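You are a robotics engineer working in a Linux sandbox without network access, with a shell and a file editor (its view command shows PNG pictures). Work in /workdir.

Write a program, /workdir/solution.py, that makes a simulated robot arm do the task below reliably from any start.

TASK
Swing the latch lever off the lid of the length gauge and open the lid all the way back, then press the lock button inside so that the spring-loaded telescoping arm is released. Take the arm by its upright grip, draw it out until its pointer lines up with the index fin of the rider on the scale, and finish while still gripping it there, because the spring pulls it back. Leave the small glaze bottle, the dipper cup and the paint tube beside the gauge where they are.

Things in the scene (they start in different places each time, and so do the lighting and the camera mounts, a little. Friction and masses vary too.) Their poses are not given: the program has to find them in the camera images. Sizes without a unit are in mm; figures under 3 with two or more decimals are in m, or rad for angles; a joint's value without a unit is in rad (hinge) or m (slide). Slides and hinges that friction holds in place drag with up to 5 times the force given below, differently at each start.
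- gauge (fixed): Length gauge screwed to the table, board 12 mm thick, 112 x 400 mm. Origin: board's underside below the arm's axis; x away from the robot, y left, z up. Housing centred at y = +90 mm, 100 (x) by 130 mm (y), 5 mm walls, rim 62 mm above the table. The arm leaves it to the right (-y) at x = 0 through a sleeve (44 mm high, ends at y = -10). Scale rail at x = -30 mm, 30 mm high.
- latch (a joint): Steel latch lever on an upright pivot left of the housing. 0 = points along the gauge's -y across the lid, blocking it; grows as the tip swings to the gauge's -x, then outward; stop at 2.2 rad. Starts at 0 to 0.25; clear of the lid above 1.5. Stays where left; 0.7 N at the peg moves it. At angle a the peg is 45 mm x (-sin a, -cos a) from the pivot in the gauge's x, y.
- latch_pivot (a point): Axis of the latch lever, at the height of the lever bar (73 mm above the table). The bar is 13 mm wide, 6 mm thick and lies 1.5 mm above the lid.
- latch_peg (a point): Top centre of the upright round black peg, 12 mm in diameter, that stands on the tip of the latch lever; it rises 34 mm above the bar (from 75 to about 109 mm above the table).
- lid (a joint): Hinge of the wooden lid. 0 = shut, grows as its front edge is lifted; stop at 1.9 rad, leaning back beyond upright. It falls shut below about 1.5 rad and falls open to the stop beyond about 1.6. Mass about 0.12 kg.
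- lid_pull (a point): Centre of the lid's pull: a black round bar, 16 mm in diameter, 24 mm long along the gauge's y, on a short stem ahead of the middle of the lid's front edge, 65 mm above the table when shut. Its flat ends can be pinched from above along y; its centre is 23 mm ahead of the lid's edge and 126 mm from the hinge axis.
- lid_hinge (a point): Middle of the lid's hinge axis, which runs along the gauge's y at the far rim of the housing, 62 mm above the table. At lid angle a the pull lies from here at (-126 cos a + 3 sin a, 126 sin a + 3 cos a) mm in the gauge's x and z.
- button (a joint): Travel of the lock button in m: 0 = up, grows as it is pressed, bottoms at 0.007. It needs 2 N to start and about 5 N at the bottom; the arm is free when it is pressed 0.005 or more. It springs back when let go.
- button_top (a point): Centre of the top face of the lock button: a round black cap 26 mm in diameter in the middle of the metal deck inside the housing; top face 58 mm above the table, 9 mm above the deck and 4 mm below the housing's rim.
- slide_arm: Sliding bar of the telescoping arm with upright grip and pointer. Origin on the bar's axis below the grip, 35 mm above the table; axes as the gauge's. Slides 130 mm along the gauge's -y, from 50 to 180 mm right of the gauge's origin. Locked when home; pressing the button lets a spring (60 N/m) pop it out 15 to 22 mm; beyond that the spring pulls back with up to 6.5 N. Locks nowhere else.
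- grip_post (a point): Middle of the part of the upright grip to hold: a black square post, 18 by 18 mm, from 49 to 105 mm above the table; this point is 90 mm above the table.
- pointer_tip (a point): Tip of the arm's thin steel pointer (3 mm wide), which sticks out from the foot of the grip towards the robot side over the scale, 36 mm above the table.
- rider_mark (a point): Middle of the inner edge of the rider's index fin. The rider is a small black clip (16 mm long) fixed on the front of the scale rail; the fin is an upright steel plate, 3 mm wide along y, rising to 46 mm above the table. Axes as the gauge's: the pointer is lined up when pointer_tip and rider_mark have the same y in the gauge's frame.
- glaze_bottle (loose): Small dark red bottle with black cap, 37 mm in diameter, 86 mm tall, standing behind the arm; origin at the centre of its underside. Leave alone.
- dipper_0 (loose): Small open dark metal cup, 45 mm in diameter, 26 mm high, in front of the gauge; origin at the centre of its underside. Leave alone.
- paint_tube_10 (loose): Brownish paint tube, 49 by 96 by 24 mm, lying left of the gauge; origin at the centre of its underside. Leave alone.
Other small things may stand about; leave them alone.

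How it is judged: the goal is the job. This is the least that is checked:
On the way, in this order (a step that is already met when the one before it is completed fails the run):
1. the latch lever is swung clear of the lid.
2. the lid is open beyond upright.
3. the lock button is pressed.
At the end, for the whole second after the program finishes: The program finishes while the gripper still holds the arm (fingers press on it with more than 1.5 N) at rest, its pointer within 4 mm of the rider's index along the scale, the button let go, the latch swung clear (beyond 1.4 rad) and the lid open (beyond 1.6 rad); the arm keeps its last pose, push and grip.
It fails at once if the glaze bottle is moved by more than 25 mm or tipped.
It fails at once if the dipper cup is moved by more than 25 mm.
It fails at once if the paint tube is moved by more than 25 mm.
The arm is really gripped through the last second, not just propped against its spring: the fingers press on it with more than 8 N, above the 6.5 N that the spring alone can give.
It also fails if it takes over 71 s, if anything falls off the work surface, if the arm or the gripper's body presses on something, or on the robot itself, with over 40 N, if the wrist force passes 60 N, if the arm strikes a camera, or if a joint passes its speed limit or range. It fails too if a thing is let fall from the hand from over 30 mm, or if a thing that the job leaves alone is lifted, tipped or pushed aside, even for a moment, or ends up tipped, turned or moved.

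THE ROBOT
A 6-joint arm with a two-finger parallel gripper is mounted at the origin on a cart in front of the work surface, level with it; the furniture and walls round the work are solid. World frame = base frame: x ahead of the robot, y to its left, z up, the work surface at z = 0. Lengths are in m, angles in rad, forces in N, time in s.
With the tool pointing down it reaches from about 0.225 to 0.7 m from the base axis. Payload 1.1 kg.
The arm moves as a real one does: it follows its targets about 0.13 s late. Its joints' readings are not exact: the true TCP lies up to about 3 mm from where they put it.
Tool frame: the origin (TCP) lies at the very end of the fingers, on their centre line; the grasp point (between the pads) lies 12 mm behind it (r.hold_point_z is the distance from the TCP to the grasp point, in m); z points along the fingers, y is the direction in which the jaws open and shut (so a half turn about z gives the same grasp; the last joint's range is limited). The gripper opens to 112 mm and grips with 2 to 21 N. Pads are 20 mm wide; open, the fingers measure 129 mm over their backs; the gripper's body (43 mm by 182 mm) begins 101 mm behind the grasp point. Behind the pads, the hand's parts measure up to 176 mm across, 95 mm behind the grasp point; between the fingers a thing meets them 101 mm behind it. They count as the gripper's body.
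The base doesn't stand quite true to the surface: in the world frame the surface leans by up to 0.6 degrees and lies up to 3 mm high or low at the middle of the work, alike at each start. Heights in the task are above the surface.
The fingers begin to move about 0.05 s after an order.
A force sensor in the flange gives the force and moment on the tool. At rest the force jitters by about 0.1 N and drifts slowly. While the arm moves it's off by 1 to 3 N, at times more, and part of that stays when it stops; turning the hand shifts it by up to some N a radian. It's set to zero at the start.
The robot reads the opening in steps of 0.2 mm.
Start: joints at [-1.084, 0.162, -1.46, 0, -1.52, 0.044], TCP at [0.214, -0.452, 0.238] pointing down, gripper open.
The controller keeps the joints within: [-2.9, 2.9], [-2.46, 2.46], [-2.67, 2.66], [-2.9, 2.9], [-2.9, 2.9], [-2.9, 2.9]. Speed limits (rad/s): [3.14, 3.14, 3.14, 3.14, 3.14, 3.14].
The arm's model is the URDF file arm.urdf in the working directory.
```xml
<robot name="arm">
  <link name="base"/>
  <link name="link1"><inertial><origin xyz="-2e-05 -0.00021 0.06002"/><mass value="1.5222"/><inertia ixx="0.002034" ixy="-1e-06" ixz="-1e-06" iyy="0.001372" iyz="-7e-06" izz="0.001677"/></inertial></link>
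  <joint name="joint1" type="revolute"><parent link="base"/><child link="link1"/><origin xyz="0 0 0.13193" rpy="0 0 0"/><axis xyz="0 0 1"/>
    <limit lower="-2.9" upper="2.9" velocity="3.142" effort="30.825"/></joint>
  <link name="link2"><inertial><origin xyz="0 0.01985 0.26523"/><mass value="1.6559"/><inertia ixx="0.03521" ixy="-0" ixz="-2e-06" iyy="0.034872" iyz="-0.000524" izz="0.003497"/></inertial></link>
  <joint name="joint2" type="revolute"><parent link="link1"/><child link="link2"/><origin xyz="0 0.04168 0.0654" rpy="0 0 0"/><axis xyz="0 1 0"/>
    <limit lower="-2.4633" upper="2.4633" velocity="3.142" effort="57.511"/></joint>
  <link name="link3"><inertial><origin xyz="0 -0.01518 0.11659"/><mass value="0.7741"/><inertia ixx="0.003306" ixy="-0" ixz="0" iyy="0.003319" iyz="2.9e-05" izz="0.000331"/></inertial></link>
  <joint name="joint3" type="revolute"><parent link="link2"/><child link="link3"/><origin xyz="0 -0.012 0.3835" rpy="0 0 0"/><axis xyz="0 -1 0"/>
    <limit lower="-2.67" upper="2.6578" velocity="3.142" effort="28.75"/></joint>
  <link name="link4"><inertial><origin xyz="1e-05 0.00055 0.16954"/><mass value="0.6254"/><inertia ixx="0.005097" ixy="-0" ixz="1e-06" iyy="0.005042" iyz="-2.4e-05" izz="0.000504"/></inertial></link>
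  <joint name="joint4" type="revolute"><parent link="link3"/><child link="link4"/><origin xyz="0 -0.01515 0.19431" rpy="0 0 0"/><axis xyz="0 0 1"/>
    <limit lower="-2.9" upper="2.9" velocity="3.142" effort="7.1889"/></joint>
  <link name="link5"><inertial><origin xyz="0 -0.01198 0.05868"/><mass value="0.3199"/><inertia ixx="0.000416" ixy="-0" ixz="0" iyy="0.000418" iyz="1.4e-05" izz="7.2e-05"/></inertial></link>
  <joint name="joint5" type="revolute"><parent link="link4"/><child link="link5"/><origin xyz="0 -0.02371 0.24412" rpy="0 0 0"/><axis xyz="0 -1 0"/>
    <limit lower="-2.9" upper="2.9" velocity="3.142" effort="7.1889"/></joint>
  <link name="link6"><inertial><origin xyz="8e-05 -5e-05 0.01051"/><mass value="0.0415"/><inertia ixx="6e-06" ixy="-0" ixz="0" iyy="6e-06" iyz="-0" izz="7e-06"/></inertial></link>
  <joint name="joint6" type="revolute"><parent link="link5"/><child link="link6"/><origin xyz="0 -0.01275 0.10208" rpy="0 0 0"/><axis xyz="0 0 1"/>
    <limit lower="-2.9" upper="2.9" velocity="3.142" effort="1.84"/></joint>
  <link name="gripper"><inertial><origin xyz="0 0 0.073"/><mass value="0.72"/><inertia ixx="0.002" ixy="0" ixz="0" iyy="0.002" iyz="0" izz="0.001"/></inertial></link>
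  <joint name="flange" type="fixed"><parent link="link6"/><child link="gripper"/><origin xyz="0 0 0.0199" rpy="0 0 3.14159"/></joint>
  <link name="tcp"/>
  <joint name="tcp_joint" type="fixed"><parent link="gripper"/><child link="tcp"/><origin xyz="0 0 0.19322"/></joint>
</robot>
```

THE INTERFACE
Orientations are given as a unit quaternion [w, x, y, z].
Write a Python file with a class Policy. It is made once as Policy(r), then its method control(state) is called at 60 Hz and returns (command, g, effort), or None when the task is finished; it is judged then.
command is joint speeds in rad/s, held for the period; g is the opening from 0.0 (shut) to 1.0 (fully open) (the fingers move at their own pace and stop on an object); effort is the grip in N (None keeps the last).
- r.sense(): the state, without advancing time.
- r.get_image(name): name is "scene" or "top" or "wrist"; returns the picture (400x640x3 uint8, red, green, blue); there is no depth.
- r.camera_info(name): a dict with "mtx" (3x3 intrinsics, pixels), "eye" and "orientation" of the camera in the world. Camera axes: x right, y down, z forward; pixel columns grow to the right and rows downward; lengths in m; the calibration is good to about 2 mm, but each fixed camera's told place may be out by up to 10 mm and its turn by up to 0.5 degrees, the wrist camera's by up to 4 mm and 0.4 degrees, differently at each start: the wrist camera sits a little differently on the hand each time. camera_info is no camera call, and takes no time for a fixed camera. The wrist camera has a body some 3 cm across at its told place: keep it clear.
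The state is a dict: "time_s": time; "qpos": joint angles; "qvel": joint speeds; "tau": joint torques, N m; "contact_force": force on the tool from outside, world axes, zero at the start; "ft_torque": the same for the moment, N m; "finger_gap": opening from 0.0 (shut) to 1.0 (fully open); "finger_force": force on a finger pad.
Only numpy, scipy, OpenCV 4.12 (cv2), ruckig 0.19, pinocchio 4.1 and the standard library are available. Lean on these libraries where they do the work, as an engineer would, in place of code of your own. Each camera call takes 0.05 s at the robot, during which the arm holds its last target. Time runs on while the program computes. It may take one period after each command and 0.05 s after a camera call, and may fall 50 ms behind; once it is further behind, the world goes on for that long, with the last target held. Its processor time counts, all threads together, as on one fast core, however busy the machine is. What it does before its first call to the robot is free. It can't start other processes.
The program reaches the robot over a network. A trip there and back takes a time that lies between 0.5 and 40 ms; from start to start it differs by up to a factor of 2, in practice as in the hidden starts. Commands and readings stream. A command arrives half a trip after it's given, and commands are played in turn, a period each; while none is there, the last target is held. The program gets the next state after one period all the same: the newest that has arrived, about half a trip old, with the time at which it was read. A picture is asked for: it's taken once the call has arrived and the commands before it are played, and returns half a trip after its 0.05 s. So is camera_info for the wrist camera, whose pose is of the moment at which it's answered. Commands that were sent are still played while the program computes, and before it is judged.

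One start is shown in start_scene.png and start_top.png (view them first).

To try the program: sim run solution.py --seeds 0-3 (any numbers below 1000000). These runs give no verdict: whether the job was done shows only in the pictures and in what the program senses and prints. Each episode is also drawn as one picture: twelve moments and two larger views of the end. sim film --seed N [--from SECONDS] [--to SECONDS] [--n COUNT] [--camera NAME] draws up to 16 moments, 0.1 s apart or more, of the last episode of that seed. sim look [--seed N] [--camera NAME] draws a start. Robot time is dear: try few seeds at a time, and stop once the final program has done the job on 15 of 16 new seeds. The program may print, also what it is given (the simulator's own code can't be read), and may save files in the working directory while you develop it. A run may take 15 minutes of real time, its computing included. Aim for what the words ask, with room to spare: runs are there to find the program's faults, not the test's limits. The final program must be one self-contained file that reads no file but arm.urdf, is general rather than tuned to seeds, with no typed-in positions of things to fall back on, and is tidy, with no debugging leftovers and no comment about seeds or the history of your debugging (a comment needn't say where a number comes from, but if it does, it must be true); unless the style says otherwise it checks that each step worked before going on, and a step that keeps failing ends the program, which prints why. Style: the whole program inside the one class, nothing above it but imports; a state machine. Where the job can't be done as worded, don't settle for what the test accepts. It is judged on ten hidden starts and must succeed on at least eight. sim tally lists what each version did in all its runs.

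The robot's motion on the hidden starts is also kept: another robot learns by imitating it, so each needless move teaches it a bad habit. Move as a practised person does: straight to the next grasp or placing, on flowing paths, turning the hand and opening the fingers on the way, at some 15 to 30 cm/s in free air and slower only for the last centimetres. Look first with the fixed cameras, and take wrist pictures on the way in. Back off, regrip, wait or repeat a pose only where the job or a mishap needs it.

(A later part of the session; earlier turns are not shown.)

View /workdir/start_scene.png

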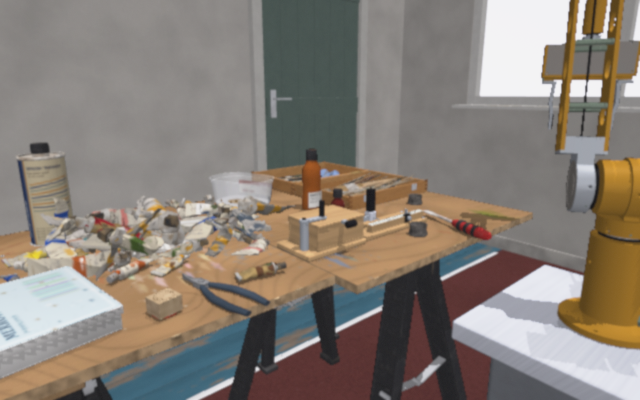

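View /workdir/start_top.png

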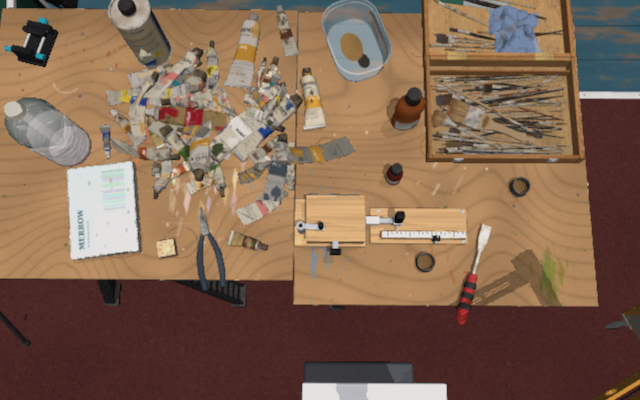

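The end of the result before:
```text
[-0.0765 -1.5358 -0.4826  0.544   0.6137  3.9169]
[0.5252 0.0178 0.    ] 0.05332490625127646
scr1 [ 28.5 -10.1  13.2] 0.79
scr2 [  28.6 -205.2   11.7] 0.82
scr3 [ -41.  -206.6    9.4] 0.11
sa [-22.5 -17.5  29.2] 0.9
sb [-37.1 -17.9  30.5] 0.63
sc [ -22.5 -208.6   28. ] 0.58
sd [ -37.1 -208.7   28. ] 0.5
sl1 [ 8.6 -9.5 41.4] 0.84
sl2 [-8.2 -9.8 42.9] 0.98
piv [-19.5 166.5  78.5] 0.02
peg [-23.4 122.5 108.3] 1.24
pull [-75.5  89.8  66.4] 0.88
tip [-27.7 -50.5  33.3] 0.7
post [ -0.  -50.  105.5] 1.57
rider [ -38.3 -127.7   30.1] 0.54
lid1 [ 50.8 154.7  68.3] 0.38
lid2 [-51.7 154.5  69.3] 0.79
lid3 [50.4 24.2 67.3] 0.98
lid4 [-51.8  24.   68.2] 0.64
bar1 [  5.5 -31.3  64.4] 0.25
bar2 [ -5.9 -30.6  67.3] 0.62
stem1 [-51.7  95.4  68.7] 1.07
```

```bash
cd /workdir; cat > solution.py <<'E'
import itertools

import cv2
import numpy as np
import pinocchio as pin
import ruckig
from scipy.interpolate import CubicHermiteSpline
from scipy.optimize import least_squares


class Policy:
    """Unlatches and opens the length gauge, frees its arm and draws it to the rider.

    States: survey > approach > swing_latch > open_lid > press_button > grip_post > draw_arm.
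    Each state is a generator that yields once a control period and returns the next state.

    Seeing: the outlines of a model of the gauge are fitted to the edges in a picture.
    Moving: the hand points down; its pose (x, y, z, heading) is a sum of smooth strokes
    that overlap in time, which rounds the corners and lets a picture correct a move under way.
    """

    PERIOD = 1 / 60
    LAG = 0.15
    CAMERA_TIME = 0.05
    START_JOINTS = (-1.084, 0.162, -1.46, 0.0, -1.52, 0.044)
    JOINT_SPEED = 2.5
    FULL_GAP = 0.112
    ATTEMPTS = 3
    TIME_LIMIT = 68.0

    # Entries of the gauge estimate: its pose in the world, then its moving parts.
    X, Y, Z, YAW, PITCH, ROLL, LATCH, LID, SLIDE, RIDER = range(10)
    # Frames that the model's parts are fixed to.
    BOARD, LEVER, COVER, ARM, CLIP = range(5)
    # Surfaces, and how each looks as (warmth of colour, lightness).
    WOOD, STEEL, BLACK, UNKNOWN = range(4)
    LOOKS = np.array([[1, 1], [0, 1], [0, 0], [0, 0]], np.float32)

    # Points in the gauge's frame.
    PIVOT = np.array([-0.020, 0.1665, 0.0])
    HINGE = np.array([0.050, 0.090, 0.062])
    PULL_FROM_HINGE = np.array([-0.126, 0.0, 0.003])
    BUTTON = np.array([0.0, 0.090, 0.058])
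    POST_HOME = np.array([0.0, -0.050, 0.0])
    LEVER_LENGTH = 0.045

    LATCH_OPEN = 1.9
    LID_STOP = 1.9
    POP_OUT = 0.0185
    LATCH_HEADING = 0.7    # puts the jaws across the lever's path at the start of its swing
    PEG_HEIGHT = 0.088     # fingertip heights
    POST_HEIGHT = 0.076
    TRAVEL_HEIGHT = 0.128

    def __init__(self, r):
        cv2.setNumThreads(1)
        self.r = r
        self.model = pin.buildModelFromUrdf("arm.urdf")
        self.data = self.model.createData()
        self.tcp = self.model.getFrameId("tcp")
        self.parts = self.gauge_parts()

        self.joints = np.array(self.START_JOINTS)
        self.origin = self.hand_pose(self.joints)
        self.strokes = []
        self.clock = 0.0
        self.gap, self.effort = self.FULL_GAP, 8.0

        self.now = None
        self.gauge = np.zeros(10)
        self.mount = None
        self.wrist_matrix = None
        self.failures = {}
        self.states = {step.__name__: step for step in (
            self.survey, self.approach, self.swing_latch, self.open_lid,
            self.press_button, self.grip_post, self.draw_arm)}
        self.state = "survey"
        self.routine = self.survey()

    def control(self, state):
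        self.now = state
        if state["time_s"] > self.TIME_LIMIT:
            print(f"Giving up in {self.state}: out of time.")
            return None
        while self.state in self.states:
            try:
                next(self.routine)
                return self.joint_speeds(), self.gap / self.FULL_GAP, self.effort
            except StopIteration as finished:
                self.state = finished.value
                if self.state in self.states:
                    self.routine = self.states[self.state]()
        return None

    # ------------------------------------------------------------------ states

    def survey(self):
        """Find the gauge with the top camera and calibrate the wrist camera on the pads."""
        info = self.r.camera_info("top")
        view = self.make_view(self.r.get_image("top"), info["mtx"], self.camera_pose(info))
        gauge, support = yield from self.find_gauge(view)
        if support[self.BOARD] < 0.5:
            return self.retry("survey", "the top camera does not show the gauge")
        if not self.calibrate_wrist_camera():
            return self.retry("survey", "the wrist camera does not show the finger pads")
        self.gauge = gauge
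        return "approach"

    def approach(self):
        """Head for the latch; passing over the scale, locate the gauge and the rider."""
        self.gap = 0.040
        self.move(self.at_peg(self.gauge[self.LATCH], self.TRAVEL_HEIGHT, self.LATCH_HEADING))
        while self.in_gauge(self.measured())[1] < -0.090 and self.time_left() > 0:
            yield
        view = self.wrist_view()
        gauge = self.align_template(view, self.gauge)
        yield
        gauge, support = yield from self.fit(view, gauge, (10, 5, 3), shift=0.015)
        if support[self.BOARD] < 0.5:
            return self.retry("approach", "the wrist camera does not show the gauge")
        gauge = yield from self.scan(view, gauge, self.RIDER, self.CLIP,
                                     np.arange(-0.185, -0.065, 0.004))
        gauge, support = yield from self.fit(view, gauge, (4, 3), RIDER=0.005, LATCH=0.1)
        if support[self.CLIP] < 0.4:
            return self.retry("approach", "the rider is not seen on the scale")
        self.gauge = gauge
        return "swing_latch"

    def swing_latch(self):
        """Pinch the peg and carry it round the pivot, turning the hand ready for the lid."""
        self.gap, self.effort = 0.040, 8.0
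        self.move(self.at_peg(self.gauge[self.LATCH], self.TRAVEL_HEIGHT, self.LATCH_HEADING))
        yield from self.until_left(0.15)
        self.move(self.at_peg(self.gauge[self.LATCH], self.PEG_HEIGHT, self.LATCH_HEADING), 0.08)
        seen = yield from self.look(self.LEVER, LATCH=0.1)
        if not seen:
            return (yield from self.recover_latch("the latch is not where it was expected"))
        start = self.gauge[self.LATCH]
        self.move(self.at_peg(start, self.PEG_HEIGHT, self.LATCH_HEADING))
        if not (yield from self.pinch(0.012)):
            return (yield from self.recover_latch("the latch's peg was missed"))

        sweep = self.LATCH_OPEN - start
        self.follow(lambda u: self.at_peg(start + u * sweep, self.PEG_HEIGHT,
                                          (1 - u) * self.LATCH_HEADING),
                    abs(sweep) * self.LEVER_LENGTH, 0.10)
        if not (yield from self.guarded(25.0, -0.1)) or not self.holds(0.012):
            return (yield from self.recover_latch("the latch jammed or its peg slipped"))
        self.gauge[self.LATCH] = self.LATCH_OPEN
        yield from self.release(0.048, 0.018)
        self.rise()
        yield from self.until_left(0.28)
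        return "open_lid"

    def open_lid(self):
        """Pinch the ends of the pull and carry it round the hinge to the stop."""
        self.gap, self.effort = 0.048, 12.0
        self.move(self.at_pull(0.0, self.TRAVEL_HEIGHT - 0.055))
        yield from self.until_left(0.25)
        self.move(self.at_pull(0.0), 0.12)
        yield from self.pause(0.2)
        seen = yield from self.look(self.LEVER, LATCH=0.15)
        if not seen or self.gauge[self.LATCH] < 1.6:
            return (yield from self.recover_latch("the latch is not clear of the lid"))
        self.move(self.at_pull(0.0))
        if not (yield from self.pinch(0.024)):
            return (yield from self.recover_lid("the lid's pull was missed"))

        sweep = self.LID_STOP - 0.015
        self.follow(lambda u: self.at_pull(u * sweep),
                    sweep * np.linalg.norm(self.PULL_FROM_HINGE), 0.20)
        if not (yield from self.guarded(25.0, -0.12)) or not self.holds(0.024):
            return (yield from self.recover_lid("the lid jammed or its pull slipped"))
        self.gauge[self.LID] = self.LID_STOP
        yield from self.release(0.040, 0.028)
        return "press_button"

    def press_button(self):
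        """Come down on the button with shut fingers and press until it bottoms."""
        height = max(self.in_gauge(self.goal())[2] + 0.005, self.TRAVEL_HEIGHT)
        self.move(self.at([*self.BUTTON[:2], height]))
        yield from self.until_left(0.35)
        self.move(self.at(self.BUTTON + [0, 0, 0.002]), 0.22)
        while self.in_gauge(self.measured())[0] > self.HINGE[0]:
            yield
        self.gap = 0.0
        if not (yield from self.look(self.COVER, LID=0.05)) or self.gauge[self.LID] < 1.7:
            return (yield from self.recover_lid("the lid did not stay open"))
        self.move(self.at(self.BUTTON + [0, 0, 0.002]))
        yield from self.until_left(0.12)

        unloaded = self.now["contact_force"][2]
        self.move(self.at(self.BUTTON - [0, 0, 0.011]), 0.018)
        pressed = False
        while self.time_left() > -0.3 and not pressed:
            yield
            pressed = self.now["contact_force"][2] - unloaded > 7.0
        self.halt()
        self.rise()
        if not pressed:
            yield from self.until_left(0.0)
            return self.retry("press_button", "the button did not bottom")
        yield from self.until_left(0.35)
        return "grip_post"

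    def grip_post(self):
        """Check that the arm has sprung out and take its grip, the jaws along the slide."""
        self.gap, self.effort = 0.044, 20.0
        self.gauge[self.SLIDE] = self.POP_OUT
        self.move(self.at_post(self.POP_OUT, self.TRAVEL_HEIGHT))
        yield from self.until_left(0.15)
        self.move(self.at_post(self.POP_OUT, self.POST_HEIGHT), 0.09)
        seen = yield from self.look(self.ARM, SLIDE=0.005, RIDER=0.001)
        if not seen or self.gauge[self.SLIDE] < 0.008:
            yield from self.back_off()
            return self.retry("press_button", "the arm has not sprung out")
        self.move(self.at_post(self.gauge[self.SLIDE], self.POST_HEIGHT))
        if not (yield from self.pinch(0.018)):
            yield from self.back_off()
            return self.retry("grip_post", "the arm's grip was missed")
        return "draw_arm"

    def draw_arm(self):
        """Draw the arm to the rider, check the alignment in a picture and hold still."""
        self.slide_by(self.misalignment())
        for _ in range(self.ATTEMPTS + 1):
            if not (yield from self.guarded(30.0, -0.3)) or not self.holds(0.018):
                yield from self.back_off()
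                return self.retry("grip_post", "the arm jammed or its grip slipped")
            self.gauge[self.SLIDE] = self.POST_HOME[1] - self.in_gauge(self.measured())[1]
            if not (yield from self.look(self.BOARD, SLIDE=0.003)):
                continue
            error = self.misalignment()
            if abs(error) < 0.0012:
                print(f"Done: the pointer is {abs(error) * 1000:.1f} mm from the rider's index.")
                return "done"
            self.slide_by(error)
        print("Giving up in draw_arm: the pointer is not seen to line up with the rider.")
        return "failed"

    # ---------------------------------------------------------------- recovery

    def retry(self, state, reason):
        """The state to go on with after a mishap, or "failed" if it keeps happening."""
        self.failures[state] = self.failures.get(state, 0) + 1
        if self.failures[state] >= self.ATTEMPTS:
            print(f"Giving up in {self.state}: {reason}.")
            return "failed"
        print(f"Going back to {state}: {reason}.")
        return state

    def back_off(self):
        self.halt()
        yield from self.release(0.048, 0.040)
        self.rise()
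        yield from self.until_left(-self.LAG)

    def recover_latch(self, reason):
        yield from self.back_off()
        self.gauge = yield from self.scan(self.wrist_view(), self.gauge, self.LATCH, self.LEVER,
                                          np.arange(0.0, 2.25, 0.07))
        return self.retry("swing_latch", reason)

    def recover_lid(self, reason):
        yield from self.back_off()
        self.move(self.at([*self.BUTTON[:2], 0.205]))
        yield from self.until_left(-self.LAG)
        self.gauge = yield from self.scan(self.wrist_view(), self.gauge, self.LID, self.COVER,
                                          (0.0, self.LID_STOP))
        return self.retry("press_button" if self.gauge[self.LID] else "open_lid", reason)

    # ------------------------------------------------- hand poses at the gauge

    def at(self, point, heading=0.0):
        """Hand pose for a fingertip point and a heading given in the gauge's frame."""
        board = self.frames(self.gauge)[self.BOARD]
        return np.append(self.transform(board, np.asarray(point)), self.gauge[self.YAW] + heading)

    def in_gauge(self, pose):
        board = self.frames(self.gauge)[self.BOARD]
        return self.transform(np.linalg.inv(board), pose[:3])

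    def at_peg(self, angle, height, heading):
        lever = self.LEVER_LENGTH * np.array([-np.sin(angle), -np.cos(angle), 0.0])
        return self.at(self.PIVOT + lever + [0, 0, height], heading)

    def at_pull(self, angle, above=0.0):
        pull = self.HINGE + pin.rpy.rpyToMatrix(0.0, angle, 0.0) @ self.PULL_FROM_HINGE
        return self.at(pull + [0, 0, above - 0.010])

    def at_post(self, slide, height):
        return self.at(self.POST_HOME + [0, -slide, height])

    def misalignment(self):
        """How much further the arm must come out for its pointer to reach the rider."""
        return self.POST_HOME[1] - self.gauge[self.SLIDE] - self.gauge[self.RIDER]

    def slide_by(self, distance):
        self.move(self.goal() + self.at_post(distance, 0.0) - self.at_post(0.0, 0.0), 0.12)

    def rise(self):
        climb = max(self.TRAVEL_HEIGHT - self.in_gauge(self.goal())[2], 0.0)
        self.move(self.goal() + [0, 0, climb, 0])

    # ---------------------------------------------------------------- gripping

    def pinch(self, width):
        """Finish the descent and shut the fingers; True if they hold a thing of that width."""
        if not (yield from self.guarded(15.0, 0.0)):
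            return False
        self.gap = 0.0
        deadline = self.clock + 1.0
        while self.clock < deadline:
            yield
            if self.holds(width) and self.now["finger_force"] > 0.6 * self.effort:
                return True
        return False

    def holds(self, width):
        return abs(self.opening() - width) < 0.004 and self.now["finger_force"] > 2.0

    def release(self, gap, clear):
        self.gap = gap
        deadline = self.clock + 1.0
        while self.opening() < clear and self.clock < deadline:
            yield

    def opening(self):
        return self.now["finger_gap"] * self.FULL_GAP

    # ------------------------------------------------------------------ motion

    def move(self, goal, speed=0.29):
        """Add a straight stroke from where the present strokes end to the goal."""
        step = goal - self.goal()
        self.follow(lambda u: u * step, max(np.linalg.norm(step[:3]), 0.15 * abs(step[3])), speed)

    def follow(self, path, length, speed):
        """Add a stroke shaped like path(0..1), with limited speed, acceleration and jerk."""
        if length < 1e-5:
            return
        request = ruckig.InputParameter(1)
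        request.target_position = [1.0]
        request.max_velocity = [speed / length]
        request.max_acceleration = [0.9 / length]
        request.max_jerk = [6.0 / length]
        profile = ruckig.Trajectory(1)
        ruckig.Ruckig(1).calculate(request, profile)
        start = path(0.0)
        self.strokes.append((self.clock, profile, lambda u: path(u) - start))
        self.arrival = max(self.arrival, self.clock + profile.duration)

    def target(self):
        return self.origin + sum(shape(profile.at_time(self.clock - begun)[0][0])
                                 for begun, profile, shape in self.strokes)

    def goal(self):
        return self.origin + sum(shape(1.0) for _, _, shape in self.strokes)

    def halt(self):
        self.origin, self.strokes, self.arrival = self.target(), [], self.clock

    def time_left(self):
        return self.arrival - self.clock

    def until_left(self, seconds):
        while self.time_left() > seconds:
            yield

    def pause(self, seconds):
        for _ in range(round(seconds / self.PERIOD)):
            yield

    def guarded(self, force_limit, seconds_left):
        """Let the strokes run; False as soon as the force on the hand grows by the limit."""
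        unloaded = self.now["contact_force"]
        while self.time_left() > seconds_left:
            yield
            if np.linalg.norm(self.now["contact_force"] - unloaded) > force_limit:
                return False
        return True

    def joint_speeds(self):
        """Advance the strokes by a period and return the joint speeds that track them."""
        self.clock += self.PERIOD
        if self.time_left() <= 0:
            self.origin, self.strokes = self.goal(), []
        pose = self.target()
        rotation = pin.rpy.rpyToMatrix(np.pi, 0.0, pose[3])
        joints = self.joints.copy()
        for _ in range(2):
            tool = self.tool_pose(joints)
            jacobian = pin.computeFrameJacobian(self.model, self.data, joints, self.tcp,
                                                pin.LOCAL_WORLD_ALIGNED)
            error = np.append(pose[:3] - tool[:3, 3], pin.log3(rotation @ tool[:3, :3].T))
            joints += np.linalg.solve(jacobian.T @ jacobian + 1e-6 * np.eye(6), jacobian.T @ error)
        joints = np.clip(joints, self.model.lowerPositionLimit + 0.05,
                         self.model.upperPositionLimit - 0.05)
        speeds = (joints - self.joints) / self.PERIOD
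        speeds /= max(1.0, np.abs(speeds).max() / self.JOINT_SPEED)
        self.joints = self.joints + speeds * self.PERIOD
        return speeds

    def tool_pose(self, joints):
        pin.framesForwardKinematics(self.model, self.data, joints)
        return self.data.oMf[self.tcp].homogeneous.copy()

    def hand_pose(self, joints):
        tool = self.tool_pose(joints)
        return np.append(tool[:3, 3], np.arctan2(tool[1, 0], tool[0, 0]))

    def measured(self):
        return self.hand_pose(self.now["qpos"])

    # ------------------------------------------------------------------ models

    @staticmethod
    def box(x, y, z):
        """Corners in m of a box given by its ranges in mm."""
        return np.array(list(itertools.product(x, y, z))) / 1000

    @staticmethod
    def rod(end, other_end, diameter):
        """Rim points in m of an upright or y-wise cylinder given in mm."""
        angles = np.linspace(0, 2 * np.pi, 20, endpoint=False)
        across = [0, 0, 1] if end[2] == other_end[2] else [0, 1, 0]
        rim = (np.outer(np.cos(angles), [1, 0, 0]) + np.outer(np.sin(angles), across)) * diameter / 2
        return np.vstack([rim + end, rim + other_end]) / 1000

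    def gauge_parts(self):
        """Convex parts as (frame, surface, points); seen from above, later ones hide earlier."""
        box, rod = self.box, self.rod
        return [
            (self.BOARD, self.WOOD, box((-47, 36), (-215, 0), (0, 12))),
            (self.BOARD, self.STEEL, rod((28.5, -10, 12), (28.5, -10, 13), 9)),
            (self.BOARD, self.STEEL, rod((28.5, -205.5, 12), (28.5, -205.5, 13), 9)),
            (self.BOARD, self.STEEL, box((-37.3, -22.7), (-208.5, -17.7), (30,))),
            (self.CLIP, self.BLACK, box((-44, -33), (-8, 8), (16, 34))),
            (self.CLIP, self.UNKNOWN, box((-50, -44), (-5, 5), (18, 28))),
            (self.CLIP, self.UNKNOWN, box((-40, -31), (-1.5, 1.5), (34, 46))),
            (self.ARM, self.UNKNOWN, box((-29, -10), (-1.5, 1.5), (35, 37))),
            (self.ARM, self.STEEL, box((-6, 6), (10, 40), (30, 40))),
            (self.ARM, self.STEEL, box((-11, 11), (-11, 11), (26, 49))),
            (self.BOARD, self.UNKNOWN, box((-16, 16), (22, 25), (20, 52))),
            (self.BOARD, self.STEEL, box((-8.5, 8.5), (-10, 22), (26, 44))),
            (self.BOARD, self.UNKNOWN, rod((-20, 166.5, 12), (-20, 166.5, 70), 18)),
            (self.BOARD, self.WOOD, box((-50, 50), (25, 155), (45, 62))),
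            (self.BOARD, self.UNKNOWN, box((-45, 45), (30, 150), (49, 62))),
            (self.BOARD, self.BLACK, rod((0, 90, 49), (0, 90, 58), 26)),
            (self.COVER, self.BLACK, rod((-126, -12, 3), (-126, 12, 3), 16)),
            (self.COVER, self.STEEL, box((-119, -102), (-6, 6), (0, 6))),
            (self.COVER, self.WOOD, box((-102, 0), (-65, 65), (0, 6.5))),
            (self.LEVER, self.STEEL, box((-6.5, 6.5), (-50, 0), (70, 76))),
            (self.LEVER, self.STEEL, rod((0, 0, 70), (0, 0, 78), 19)),
            (self.LEVER, self.BLACK, rod((0, -45, 76), (0, -45, 109), 12)),
            (self.ARM, self.BLACK, box((-9, 9), (-9, 9), (49, 105))),
        ]

    def hand_parts(self, opening):
        """Generous convex hulls, in the tool frame, of what hides the scene from the wrist camera."""
        inner = opening * 500 - 2
        hulls = [self.box((-22, 22), (-100, 100), (-112, -88))]
        for side in (-1, 1):
            tip, knuckle, root = (
                self.box((-half, half), (side * inner, side * (inner + thickness)), (z,))
                for half, thickness, z in ((11, 14, 2), (12, 17, -36), (15, 42, -90)))
            hulls += [np.vstack([tip, knuckle]), np.vstack([knuckle, root])]
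        return hulls

    def frames(self, gauge):
        """World poses of the board, latch lever, lid, sliding arm and rider."""
        return self.pose(gauge[:3], gauge[self.ROLL], gauge[self.PITCH], gauge[self.YAW]) @ np.array([
            np.eye(4),
            self.pose(self.PIVOT, yaw=-gauge[self.LATCH]),
            self.pose(self.HINGE, pitch=gauge[self.LID]),
            self.pose(self.POST_HOME - [0, gauge[self.SLIDE], 0]),
            self.pose([0, gauge[self.RIDER], 0])])

    @staticmethod
    def pose(position, roll=0.0, pitch=0.0, yaw=0.0):
        matrix = np.eye(4)
        matrix[:3, :3], matrix[:3, 3] = pin.rpy.rpyToMatrix(roll, pitch, yaw), position
        return matrix

    @staticmethod
    def transform(pose, points):
        return points @ pose[:3, :3].T + pose[:3, 3]

    # ----------------------------------------------------------------- cameras

    @staticmethod
    def camera_pose(info):
        return pin.SE3(pin.Quaternion(*info["orientation"]).normalized().matrix(),
                       np.asarray(info["eye"])).homogeneous

    @staticmethod
    def make_view(image, matrix, camera, hidden=()):
        return {"image": image.astype(np.float32), "camera": camera, "hidden": hidden,
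                "projection": matrix @ np.linalg.inv(camera)[:3]}

    def project(self, view, points):
        scaled = self.transform(view["projection"], points)
        return scaled[..., :2] / np.maximum(scaled[..., 2:], 0.005)

    @staticmethod
    def unproject(view, pixel, height):
        ray = np.linalg.solve(view["projection"][:, :3], [*pixel, 1.0])
        eye = view["camera"][:3, 3]
        return eye + ray * (height - eye[2]) / ray[2]

    def wrist_view(self):
        """A wrist picture, placed by the joint angles at the moment it was taken."""
        before = self.r.sense()
        image = self.r.get_image("wrist")
        after = self.r.sense()
        motion = CubicHermiteSpline(*([before[key], after[key]] for key in ("time_s", "qpos", "qvel")))
        tool = self.tool_pose(motion(after["time_s"] - self.CAMERA_TIME))
        hidden = [self.transform(tool, hull) for reading in (before, after)
                  for hull in self.hand_parts(reading["finger_gap"] * self.FULL_GAP)]
        return self.make_view(image, self.wrist_matrix, tool @ self.mount, hidden)

    def calibrate_wrist_camera(self):
        """Correct the camera's told place on the hand from the edges of the open pads."""
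        image = self.r.get_image("wrist")
        info = self.r.camera_info("wrist")
        reading = self.r.sense()
        told = np.linalg.inv(self.tool_pose(reading["qpos"])) @ self.camera_pose(info)
        half = reading["finger_gap"] * self.FULL_GAP / 2 + 0.00275
        along = np.linspace(0.15, 0.75, 12)[:, None]
        points, steps, centres = [], [], []
        for side in (-1, 1):
            corner = np.array([0.0094, side * half, -0.0373])
            for edge in ([-0.0006, 0, 0.036], [-0.0188, 0, 0]):
                points += list(corner + along * edge)
                steps += [np.multiply(edge, 0.01)] * len(along)
                centres += [[0, side * half, -0.019]] * len(along)
        points, steps, centres = np.array(points), np.array(steps), np.array(centres)
        contrast = np.tile(self.LOOKS[self.STEEL] - self.LOOKS[self.BLACK], (len(points), 1))
        spread = np.array([0.0025] * 3 + [0.004] * 3)

        def mount(error):
            return told @ self.pose(error[:3], *error[3:])

        def pixels(error, where):
            return self.project({"projection": info["mtx"] @ np.linalg.inv(mount(error))[:3]}, where)

        error = np.zeros(6)
        for reach in (14, 5, 3):
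            expected = pixels(error, points)
            normals = (pixels(error, points + steps) - expected) @ [[0, -1], [1, 0]]
            normals *= np.sign(np.sum(normals * (expected - pixels(error, centres)), 1))[:, None]
            normals /= np.linalg.norm(normals, axis=1, keepdims=True)
            found, strength = self.find_edges(image.astype(np.float32), expected, normals, contrast, reach)
            error = self.solve(lambda e: np.sum((pixels(e, points) - found) * normals, 1),
                               error, np.zeros(6), spread, reach)
        self.mount, self.wrist_matrix = mount(error), info["mtx"]
        misfit = np.abs(np.sum((pixels(error, points) - found) * normals, 1))
        return np.mean((misfit < 1.0) & (strength > 0.3)) > 0.7

    # ------------------------------------------------------------------ vision

    def look(self, frame, **loose):
        """Refine the estimate from a wrist picture; False if the frame's parts are not seen."""
        gauge, support = yield from self.fit(self.wrist_view(), self.gauge, (8, 4, 3), **loose)
        if support[frame] < 0.45:
            return False
        self.gauge = gauge
        return True

    def find_gauge(self, view):
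        """Search the whole top picture for the shut gauge, over its plausible headings."""
        features = self.coarse_features(view)
        gauge = np.zeros(10)
        gauge[:3] = self.unproject(view, np.array(view["image"].shape[1::-1]) / 2, 0.0)
        gauge[[self.LATCH, self.RIDER]] = 0.125, -0.125
        matches = []
        for gauge[self.YAW] in np.radians(np.arange(-36, 37, 4)):
            matches.append(self.match_template(view, features, gauge))
        gauge = min(matches, key=lambda match: match[0])[1]
        return (yield from self.fit(view, gauge, (5, 3), shift=0.015, turn=0.05, LATCH=0.1))

    def align_template(self, view, gauge):
        return self.match_template(view, self.coarse_features(view), gauge, reach=22)[1]

    def coarse_features(self, view):
        small = cv2.resize(view["image"], None, fx=0.5, fy=0.5, interpolation=cv2.INTER_AREA)
        features = self.features(small)
        features[..., 1] += 1 - np.median(features[..., 1])
        return np.clip(features, 0, 1)

    def match_template(self, view, features, gauge, reach=None):
        """Slide a half-size drawing of the gauge over the picture: (cost, shifted estimate)."""
        surfaces = self.draw(view, gauge)[1][::2, ::2]
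        known = (surfaces != self.UNKNOWN) & (self.draw(view, gauge)[0][::2, ::2] >= 0)
        if reach:
            features = cv2.copyMakeBorder(features, *[reach] * 4, cv2.BORDER_REPLICATE)
        left, top, width, height = cv2.boundingRect(known.astype(np.uint8))
        if not width:
            return np.inf, gauge.copy()
        window = np.s_[top:top + height, left:left + width]
        corner = np.array([left, top])
        if reach:
            features = features[top:top + height + 2 * reach, left:left + width + 2 * reach]
            corner = np.array([reach, reach])
        weight = known[window] * np.where(surfaces[window] == self.WOOD, 0.5, 1.0).astype(np.float32)
        costs = cv2.matchTemplate(features, self.LOOKS[surfaces[window]], cv2.TM_SQDIFF, mask=weight)
        cost, _, best, _ = cv2.minMaxLoc(costs)
        anchor = gauge[:3] + [0, 0, 0.04]
        shifted = gauge.copy()
        shifted[:3] += self.unproject(view, self.project(view, anchor) + 2 * (best - corner), anchor[2]) - anchor
        return cost / np.sum(weight ** 2), shifted

    def scan(self, view, gauge, entry, frame, values):
        """Try values for one entry of the estimate; keep the one whose edges show best."""
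        trial, scores = gauge.copy(), []
        for count, trial[entry] in enumerate(values):
            _, _, pixels, normals, contrast = self.outline(view, trial, frame)
            strength = self.find_edges(view["image"], pixels, normals, contrast, 2)[1]
            scores.append(np.sum(np.minimum(strength, 1.0)) / (len(strength) + 4))
            if count % 5 == 4:
                yield
        trial[entry] = values[np.argmax(scores)]
        return trial

    def fit(self, view, prior, reaches, shift=0.003, turn=0.008, **loose):
        """Fit the model's outlines to the picture, seeking edges within each reach in turn.

        The keywords say how uncertain the prior is; joints that are not named stay fixed.
        Returns the estimate and, for each frame, the share of its outline that was found.
        """
        spread = np.array([shift, shift, 0.002, turn, 0.006, 0.006, 0, 0, 0, 0])
        for name, value in loose.items():
            spread[getattr(self, name)] = value
        gauge = prior
        for reach in reaches:
            points, frames, pixels, normals, contrast = self.outline(view, gauge)
            found, strength = self.find_edges(view["image"], pixels, normals, contrast, reach)
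            clear = strength > 0.3

            def offsets(estimate):
                poses = self.frames(estimate)[frames]
                world = np.einsum("nij,nj->ni", poses[:, :3, :3], points) + poses[:, :3, 3]
                return np.sum((self.project(view, world) - found) * normals, 1)

            gauge = self.solve(lambda estimate: offsets(estimate)[clear], gauge, prior, spread, reach)
            yield
        matched = clear & (np.abs(offsets(gauge)) < 1.2)
        return gauge, np.bincount(frames, matched, 5) / np.maximum(np.bincount(frames, minlength=5), 6)

    @staticmethod
    def solve(offsets, start, prior, spread, reach):
        """Robust least squares of pixel offsets, with a Gaussian prior on the free entries."""
        free = spread > 0
        tolerance = 0.2 * reach

        def estimate(deviation):
            values = prior.copy()
            values[free] += deviation * spread[free]
            return values

        def residuals(deviation):
            pixels = offsets(estimate(deviation))
            return np.append(pixels / np.hypot(1, pixels / (2 * tolerance)), deviation)

        return estimate(least_squares(residuals, (start - prior)[free] / spread[free], method="lm",
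                                      ftol=1e-2, max_nfev=60).x)

    def draw(self, view, gauge):
        """Paint the model: maps of part number and of surface, and the parts' outlines."""
        poses = self.frames(gauge)
        numbers = np.zeros(view["image"].shape[:2], np.uint8)
        shapes = [self.transform(poses[frame], points) for frame, _, points in self.parts]
        hulls = []
        for number, shape in enumerate(shapes + list(view["hidden"]), 1):
            pixels = self.project(view, shape)
            order = cv2.convexHull(pixels.astype(np.float32), returnPoints=False).ravel()
            cv2.fillConvexPoly(numbers, np.round(pixels[order] * 16).astype(np.int32), number, shift=4)
            hulls.append((np.append(order, order[0]), pixels))
        surfaces = np.full(256, self.UNKNOWN, np.uint8)
        surfaces[:len(self.parts) + 1] = [self.WOOD] + [surface for _, surface, _ in self.parts]
        return numbers, cv2.LUT(numbers, surfaces), hulls

    def outline(self, view, gauge, only=None):
        """Visible samples of the steel and black parts' outlines.

        Returns their points, frames, pixels, outward normals and the contrast to expect.
        """
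        numbers, surfaces, hulls = self.draw(view, gauge)
        rows = []
        for number, ((frame, surface, points), (order, pixels)) in enumerate(zip(self.parts, hulls), 1):
            if surface not in (self.STEEL, self.BLACK) or only not in (None, frame):
                continue
            corners = np.hstack([points[order], pixels[order]])
            sides = np.diff(corners, axis=0)
            lengths = np.hypot(sides[:, 3], sides[:, 4]) + 1e-9
            counts = np.diff(np.round(np.cumsum(np.sqrt(lengths * np.minimum(lengths, 16)) / 2.5)),
                             prepend=0).astype(int)
            side = np.repeat(np.arange(len(sides)), counts)
            along = (np.arange(len(side)) - (np.cumsum(counts) - counts)[side] + 1) / (counts[side] + 1)
            normals = sides[side][:, [4, 3]] * [1, -1] / lengths[side, None]
            rows.append(np.hstack([corners[side] + along[:, None] * sides[side], normals,
                                   np.tile([number, frame, surface], (len(side), 1))]))
        rows = np.vstack(rows)
        rows = rows[np.all((rows[:, 3:5] > 5) & (rows[:, 3:5] < np.array(numbers.shape[::-1]) - 6), 1)]
        points, normals, (number, frames, surface) = rows[:, :3], rows[:, 5:7], rows[:, 7:].astype(int).T
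        poses = self.frames(gauge)[frames]
        pixels = self.project(view, np.einsum("nij,nj->ni", poses[:, :3, :3], points) + poses[:, :3, 3])
        pixels = np.clip(pixels, 3, np.array(numbers.shape[::-1]) - 4)
        inside, outside = (tuple(np.round(pixels + step * normals).astype(int).T[::-1]) for step in (-1.5, 2.5))
        beyond = surfaces[outside]
        keep = (numbers[inside] == number) & (beyond != surface) & (beyond != self.UNKNOWN)
        contrast = self.LOOKS[beyond] - self.LOOKS[surface]
        return points[keep], frames[keep], pixels[keep], normals[keep], contrast[keep]

    @staticmethod
    def features(colours):
        """(warmth, lightness): wood is warm in light and in shadow; steel and black are not."""
        red, green, blue = np.moveaxis(colours, -1, 0)
        return np.stack([np.clip((red - blue) / (red + blue + 30) / 0.25, 0, 1),
                         np.log(green + 15) / 1.4], -1)

    def find_edges(self, image, pixels, normals, contrast, reach):
        """Along each normal, the place where the expected contrast shows best, and how well."""
        if not len(pixels):
            return pixels, np.zeros(0)
        steps = np.arange(-reach - 2, reach + 2.1, 0.5)
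        lines = (pixels[:, None] + steps[:, None] * normals[:, None]).astype(np.float32)
        colours = cv2.remap(image, lines, None, cv2.INTER_LINEAR, borderMode=cv2.BORDER_REPLICATE)
        signal = np.einsum("nsf,nf->ns", self.features(colours), contrast / np.sum(contrast ** 2, 1)[:, None])
        rise = signal[:, 6:-2] - signal[:, 2:-6]
        best = np.argmax(rise - 0.015 * np.abs(steps[4:-4]), 1)
        rows = np.arange(len(pixels))
        # The share of the inner colour across the edge gives its place to a fraction of a pixel.
        across = colours[rows[:, None], best[:, None] + np.arange(9)]
        change = across[:, :1] - across[:, -1:]
        inner = np.sum((across - across[:, -1:]) * change, 2) / (np.sum(change ** 2, 2) + 1)
        offset = steps[best] + np.trapezoid(np.clip(inner, 0, 1), dx=0.5)
        return pixels + offset[:, None] * normals, rise[rows, best]
E
sed -i 's/        self.clock = 0.0$/        self.clock = self.arrival = 0.0/' solution.py
cat > dev/off.py <<'E'
import sys,time; sys.path.insert(0,'/workdir')
from common import *
from solution import Policy
def run(g):
    try:
        while True: next(g)
    except StopIteration as e: return e.value
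def overlay(P,view,g,f=3,reach=3):
    im=cv2.resize(view['image'].astype(np.uint8)[...,::-1],None,fx=f,fy=f,interpolation=cv2.INTER_CUBIC)
    pts,fr,px,n,c=P.outline(view,g); found,s=P.find_edges(view['image'],px,n,c,reach)
    for a,b,k in zip(px,found,s):
        e=np.linalg.norm(a-b)
        cv2.circle(im,tuple(np.round(((a+.5)*f-.5)*16).astype(int)),20,(0,200,0) if e<.7 and k>.3 else (0,0,255) if k>.3 else (255,0,0),-1,cv2.LINE_AA,4)
    for h in view['hidden']:
        cv2.polylines(im,[cv2.convexHull(((P.project(view,h)+.5)*f).astype(np.int32))],True,(255,255,0),1)
    return im
class R:
    def __init__(s,im,info,st): s.im,s.info,s.st=im,info,st
    def get_image(s,n): return s.im
    def camera_info(s,n): return s.info
    def sense(s): return s.st
E
cat > dev/t1.py <<'E'
from off import *
sh,log=pickle.load(open('data/explore.pkl','rb')); d=pickle.load(open('data/start0.pkl','rb'))
P=Policy(None); X=np.linalg.inv(fk(sh[0]['c']['qpos']))@camT(sh[0]['info']); E=[]
for s in list(range(29,-1,-1)):
    P.r=R(cv2.imread(f'data/w/{s}.png')[...,::-1],sh[0]['info'],sh[0]['c']); t=time.time(); ok=P.calibrate_wrist_camera(); e=np.linalg.inv(X)@P.mount
    E.append(np.r_[e[:3,3],pin.log3(e[:3,:3])]*1000); print(s,ok,E[-1].round(1),round(time.time()-t,3))
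print(np.mean(E,0),np.std(E,0))
info=d['top'][1]; ims=[]
for s in range(2,40):
    v=P.make_view(cv2.imread(f'data/t/{s}.png')[...,::-1],info['mtx'],camT(info)); t=time.time(); g,sup=run(P.find_gauge(v)); print(s,g,sup.round(2),round(time.time()-t,3))
    c=P.project(v,g[:3]).astype(int)*2; ims.append(overlay(P,v,g,2)[c[1]-90:c[1]+110,c[0]-190:c[0]+210])
cv2.imwrite('pics/m.png',np.vstack([np.hstack(ims[i:i+4]) for i in range(0,36,4)]))
E
python dev/t1.py
```

View /workdir/pics/m.png

```text
29 True [ 0.8 -1.7  0.2  0.3  0.2  3. ] 0.022
28 True [ 2.6  2.9 -2.  -2.   0.9 -0.7] 0.021
27 True [-1.3  1.4 -2.4 -1.2 -0.9  0.9] 0.019
26 True [ 1.7 -2.1 -0.8  0.5  0.9 -1.1] 0.017
25 True [ 3.4 -0.9 -1.1 -0.1  1.5 -0.2] 0.018
24 True [ 3.9  3.9 -1.5 -2.2  1.5  0.2] 0.019
23 True [ 0.5 -0.8  1.7  0.1  0.4 -1.1] 0.019
22 True [ 0.6 -0.1 -2.7 -0.6 -0.1  2.3] 0.018
21 True [ 0.8  1.8  0.2 -1.2  0.2  0.6] 0.016
20 True [ 0.9  0.7  0.5 -0.5  0.3  3.7] 0.017
19 False [ 2.9  0.2 -1.2 -0.7  1.2 -2.3] 0.016
18 True [ 0.4 -1.8  0.9  0.4  0.3 -1.1] 0.016
17 True [ 1.5  2.4  1.9 -1.3  0.8 -2. ] 0.021
16 True [ 1.5 -1.5  0.4  0.3  0.8 -1.2] 0.017
15 True [ 4.4  0.7  1.6 -0.5  2.   0.4] 0.012
14 True [ 0.2 -0.8 -0.7 -0.2 -0.   0.5] 0.013
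13 True [-1.   0.4  0.6 -0.7 -0.4 -0.4] 0.019
12 True [ 1.3  1.4  1.8 -0.9  0.8 -0.7] 0.015
11 True [-0.1 -1.6 -3.4  0.1 -0.5 -0. ] 0.018
10 True [ 3.5 -0.9 -3.5 -0.4  1.   1.6] 0.017
9 True [-0.5  0.7  0.  -0.8 -0.2  0.4] 0.018
8 True [ 2.2 -0.2 -0.6 -0.3  0.9 -1.1] 0.018
7 True [ 2.   0.4 -0.3 -0.5  0.7  2.1] 0.013
6 True [-0.1 -0.   1.7 -0.2  0.1  1.6] 0.01
5 True [ 0.1  3.8 -1.9 -2.2 -0.2 -1.4] 0.017
4 True [ 1.1  2.2 -3.7 -1.5  0.   2.1] 0.02
3 True [ 0.9  0.6  0.7 -0.5  0.4  0.7] 0.02
2 True [ 0.4 -1.6 -2.5  0.1 -0.  -1.2] 0.018
1 True [ 3.5 -0.8 -0.8 -0.1  1.4  1.2] 0.02
0 True [-0.  -1.5 -0.4  0.2 -0.   1.8] 0.017
[ 1.2687  0.2355 -0.5787 -0.5506  0.4613  0.2781] [1.4566 1.6359 1.6216 0.7269 0.6643 1.5039]
2 [ 0.5216  0.1129 -0.     -0.0762  0.0001  0.      0.0893  0.      0.     -0.125 ] [0.19 0.12 0.   0.   0.  ] 0.401
3 [ 0.5251  0.0974  0.     -0.0608  0.     -0.      0.0702  0.      0.     -0.125 ] [0.19 0.21 0.   0.   0.  ] 0.298
4 [ 0.5311  0.1153  0.0001 -0.3986 -0.0001 -0.0003  0.1479  0.      0.     -0.125 ] [0.17 0.14 0.2  0.06 0.  ] 0.368
5 [ 0.524   0.1108  0.0003 -0.2688  0.0004 -0.0002  0.1234  0.      0.     -0.125 ] [0.14 0.11 0.04 0.09 0.14] 0.367
6 [ 0.5195  0.1109 -0.     -0.142   0.0005  0.0001  0.1094  0.      0.     -0.125 ] [0.19 0.18 0.   0.   0.  ] 0.362
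7 [ 0.5214  0.1164 -0.0002 -0.2363  0.0008 -0.0004  0.1511  0.      0.     -0.125 ] [0.36 0.24 0.08 0.29 0.  ] 0.436
8 [ 0.5252  0.1136 -0.0001 -0.5669 -0.0001  0.0001  0.2139  0.      0.     -0.125 ] [0.03 0.2  0.04 0.06 0.33] 0.395
9 [ 0.5296  0.1128 -0.0001 -0.0153  0.0003 -0.0001  0.1311  0.      0.     -0.125 ] [0.15 0.19 0.12 0.   0.  ] 0.354
10 [ 0.5313  0.0977  0.0001 -0.3555 -0.0004  0.0002  0.1446  0.      0.     -0.125 ] [0.15 0.04 0.   0.03 0.  ] 0.341
11 [ 0.5194  0.103  -0.0001 -0.566  -0.0002  0.0001  0.1713  0.      0.     -0.125 ] [0.15 0.23 0.04 0.   0.  ] 0.33
12 [ 0.5183  0.1073 -0.     -0.234   0.0002 -0.      0.1126  0.      0.     -0.125 ] [0.14 0.08 0.15 0.   0.  ] 0.402
13 [ 0.5204  0.1164 -0.     -0.0777  0.0004  0.0003  0.1413  0.      0.     -0.125 ] [0.12 0.15 0.   0.18 0.14] 0.391
14 [ 0.5266  0.1194  0.0002 -0.6147 -0.0001 -0.0001  0.0393  0.      0.     -0.125 ] [0.03 0.11 0.08 0.   0.14] 0.369
15 [ 0.5264  0.1105 -0.     -0.2419  0.0002  0.0001  0.0861  0.      0.     -0.125 ] [0.25 0.04 0.   0.03 0.  ] 0.329
16 [ 0.5241  0.1207  0.      0.0172  0.0001 -0.0002  0.1764  0.      0.     -0.125 ] [0.14 0.26 0.08 0.   0.  ] 0.361
17 [ 0.525   0.1124  0.     -0.002  -0.     -0.      0.1599  0.      0.     -0.125 ] [0.15 0.07 0.   0.   0.14] 0.364
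18 [ 0.5238  0.1146  0.0003 -0.4389 -0.0003  0.0001  0.148   0.      0.     -0.125 ] [0.14 0.19 0.35 0.16 0.  ] 0.354
19 [ 0.5254  0.1138  0.0001 -0.3043  0.0001  0.0001  0.1252  0.      0.     -0.125 ] [0.1  0.12 0.46 0.   0.  ] 0.346
20 [ 0.5218  0.1139  0.     -0.0322 -0.0002 -0.      0.082   0.      0.     -0.125 ] [0.14 0.17 0.04 0.   0.  ] 0.377
21 [ 0.5234  0.1086  0.0001 -0.6147 -0.0002 -0.0001  0.1267  0.      0.     -0.125 ] [0.07 0.19 0.08 0.03 0.  ] 0.403
22 [ 0.5271  0.1131  0.0001 -0.61   -0.0001 -0.0003  0.0585  0.      0.     -0.125 ] [0.07 0.14 0.12 0.03 0.29] 0.363
23 [ 0.5256  0.1131 -0.     -0.2201 -0.0002  0.0001  0.1718  0.      0.     -0.125 ] [0.27 0.12 0.   0.03 0.  ] 0.29
24 [ 0.524   0.1158 -0.0003  0.0252 -0.      0.0007  0.0981  0.      0.     -0.125 ] [0.17 0.19 0.   0.   0.12] 0.356
25 [ 0.5269  0.1127  0.     -0.0732 -0.0001  0.      0.0949  0.      0.     -0.125 ] [0.17 0.23 0.16 0.   0.  ] 0.31
26 [ 0.5237  0.1095 -0.0001 -0.0702 -0.0002  0.0001  0.1058  0.      0.     -0.125 ] [0.19 0.11 0.12 0.   0.  ] 0.343
27 [ 0.5221  0.121   0.     -0.3118 -0.     -0.0002  0.1242  0.      0.     -0.125 ] [0.3  0.11 0.   0.09 0.  ] 0.334
28 [ 0.5246  0.1141 -0.     -0.2874  0.0003 -0.0005  0.1573  0.      0.     -0.125 ] [0.19 0.15 0.31 0.12 0.  ] 0.405
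29 [ 0.5274  0.1097  0.     -0.4158 -0.0001  0.0001  0.1123  0.      0.     -0.125 ] [0.12 0.15 0.04 0.03 0.  ] 0.392
30 [ 0.524   0.121  -0.     -0.0295 -0.0001 -0.      0.163   0.      0.     -0.125 ] [0.13 0.26 0.   0.   0.43] 0.293
31 [ 0.5182  0.0979 -0.0001 -0.0982  0.0004  0.0002  0.1182  0.      0.     -0.125 ] [0.19 0.23 0.04 0.06 0.  ] 0.381
32 [ 0.5222  0.1178 -0.     -0.3475 -0.0002 -0.0001  0.125   0.      0.     -0.125 ] [0.1  0.07 0.08 0.   0.  ] 0.402
33 [ 0.5294  0.1221  0.     -0.5073  0.0002 -0.0002  0.0984  0.      0.     -0.125 ] [0.1  0.19 0.08 0.   0.  ] 0.386
34 [ 0.5285  0.1222  0.0001  0.0018 -0.0001 -0.0001  0.1976  0.      0.     -0.125 ] [0.2  0.15 0.   0.   0.  ] 0.386
35 [ 0.5205  0.1093 -0.     -0.0541 -0.0001  0.0001  0.1135  0.      0.     -0.125 ] [0.17 0.15 0.   0.   0.  ] 0.403
36 [ 0.5272  0.1119  0.     -0.6347 -0.0001  0.0003  0.1135  0.      0.     -0.125 ] [0.08 0.19 0.04 0.   0.33] 0.35
37 [ 0.5164  0.1232  0.0001  0.0527 -0.0002 -0.      0.1313  0.      0.     -0.125 ] [0.1  0.15 0.12 0.   0.  ] 0.398
38 [ 0.5248  0.1165  0.0001 -0.5988  0.     -0.0001  0.1136  0.      0.     -0.125 ] [0.12 0.15 0.04 0.   0.29] 0.4
39 [ 0.5265  0.1125  0.      0.0653 -0.      0.      0.103   0.      0.     -0.125 ] [0.07 0.15 0.   0.   0.  ] 0.415
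```

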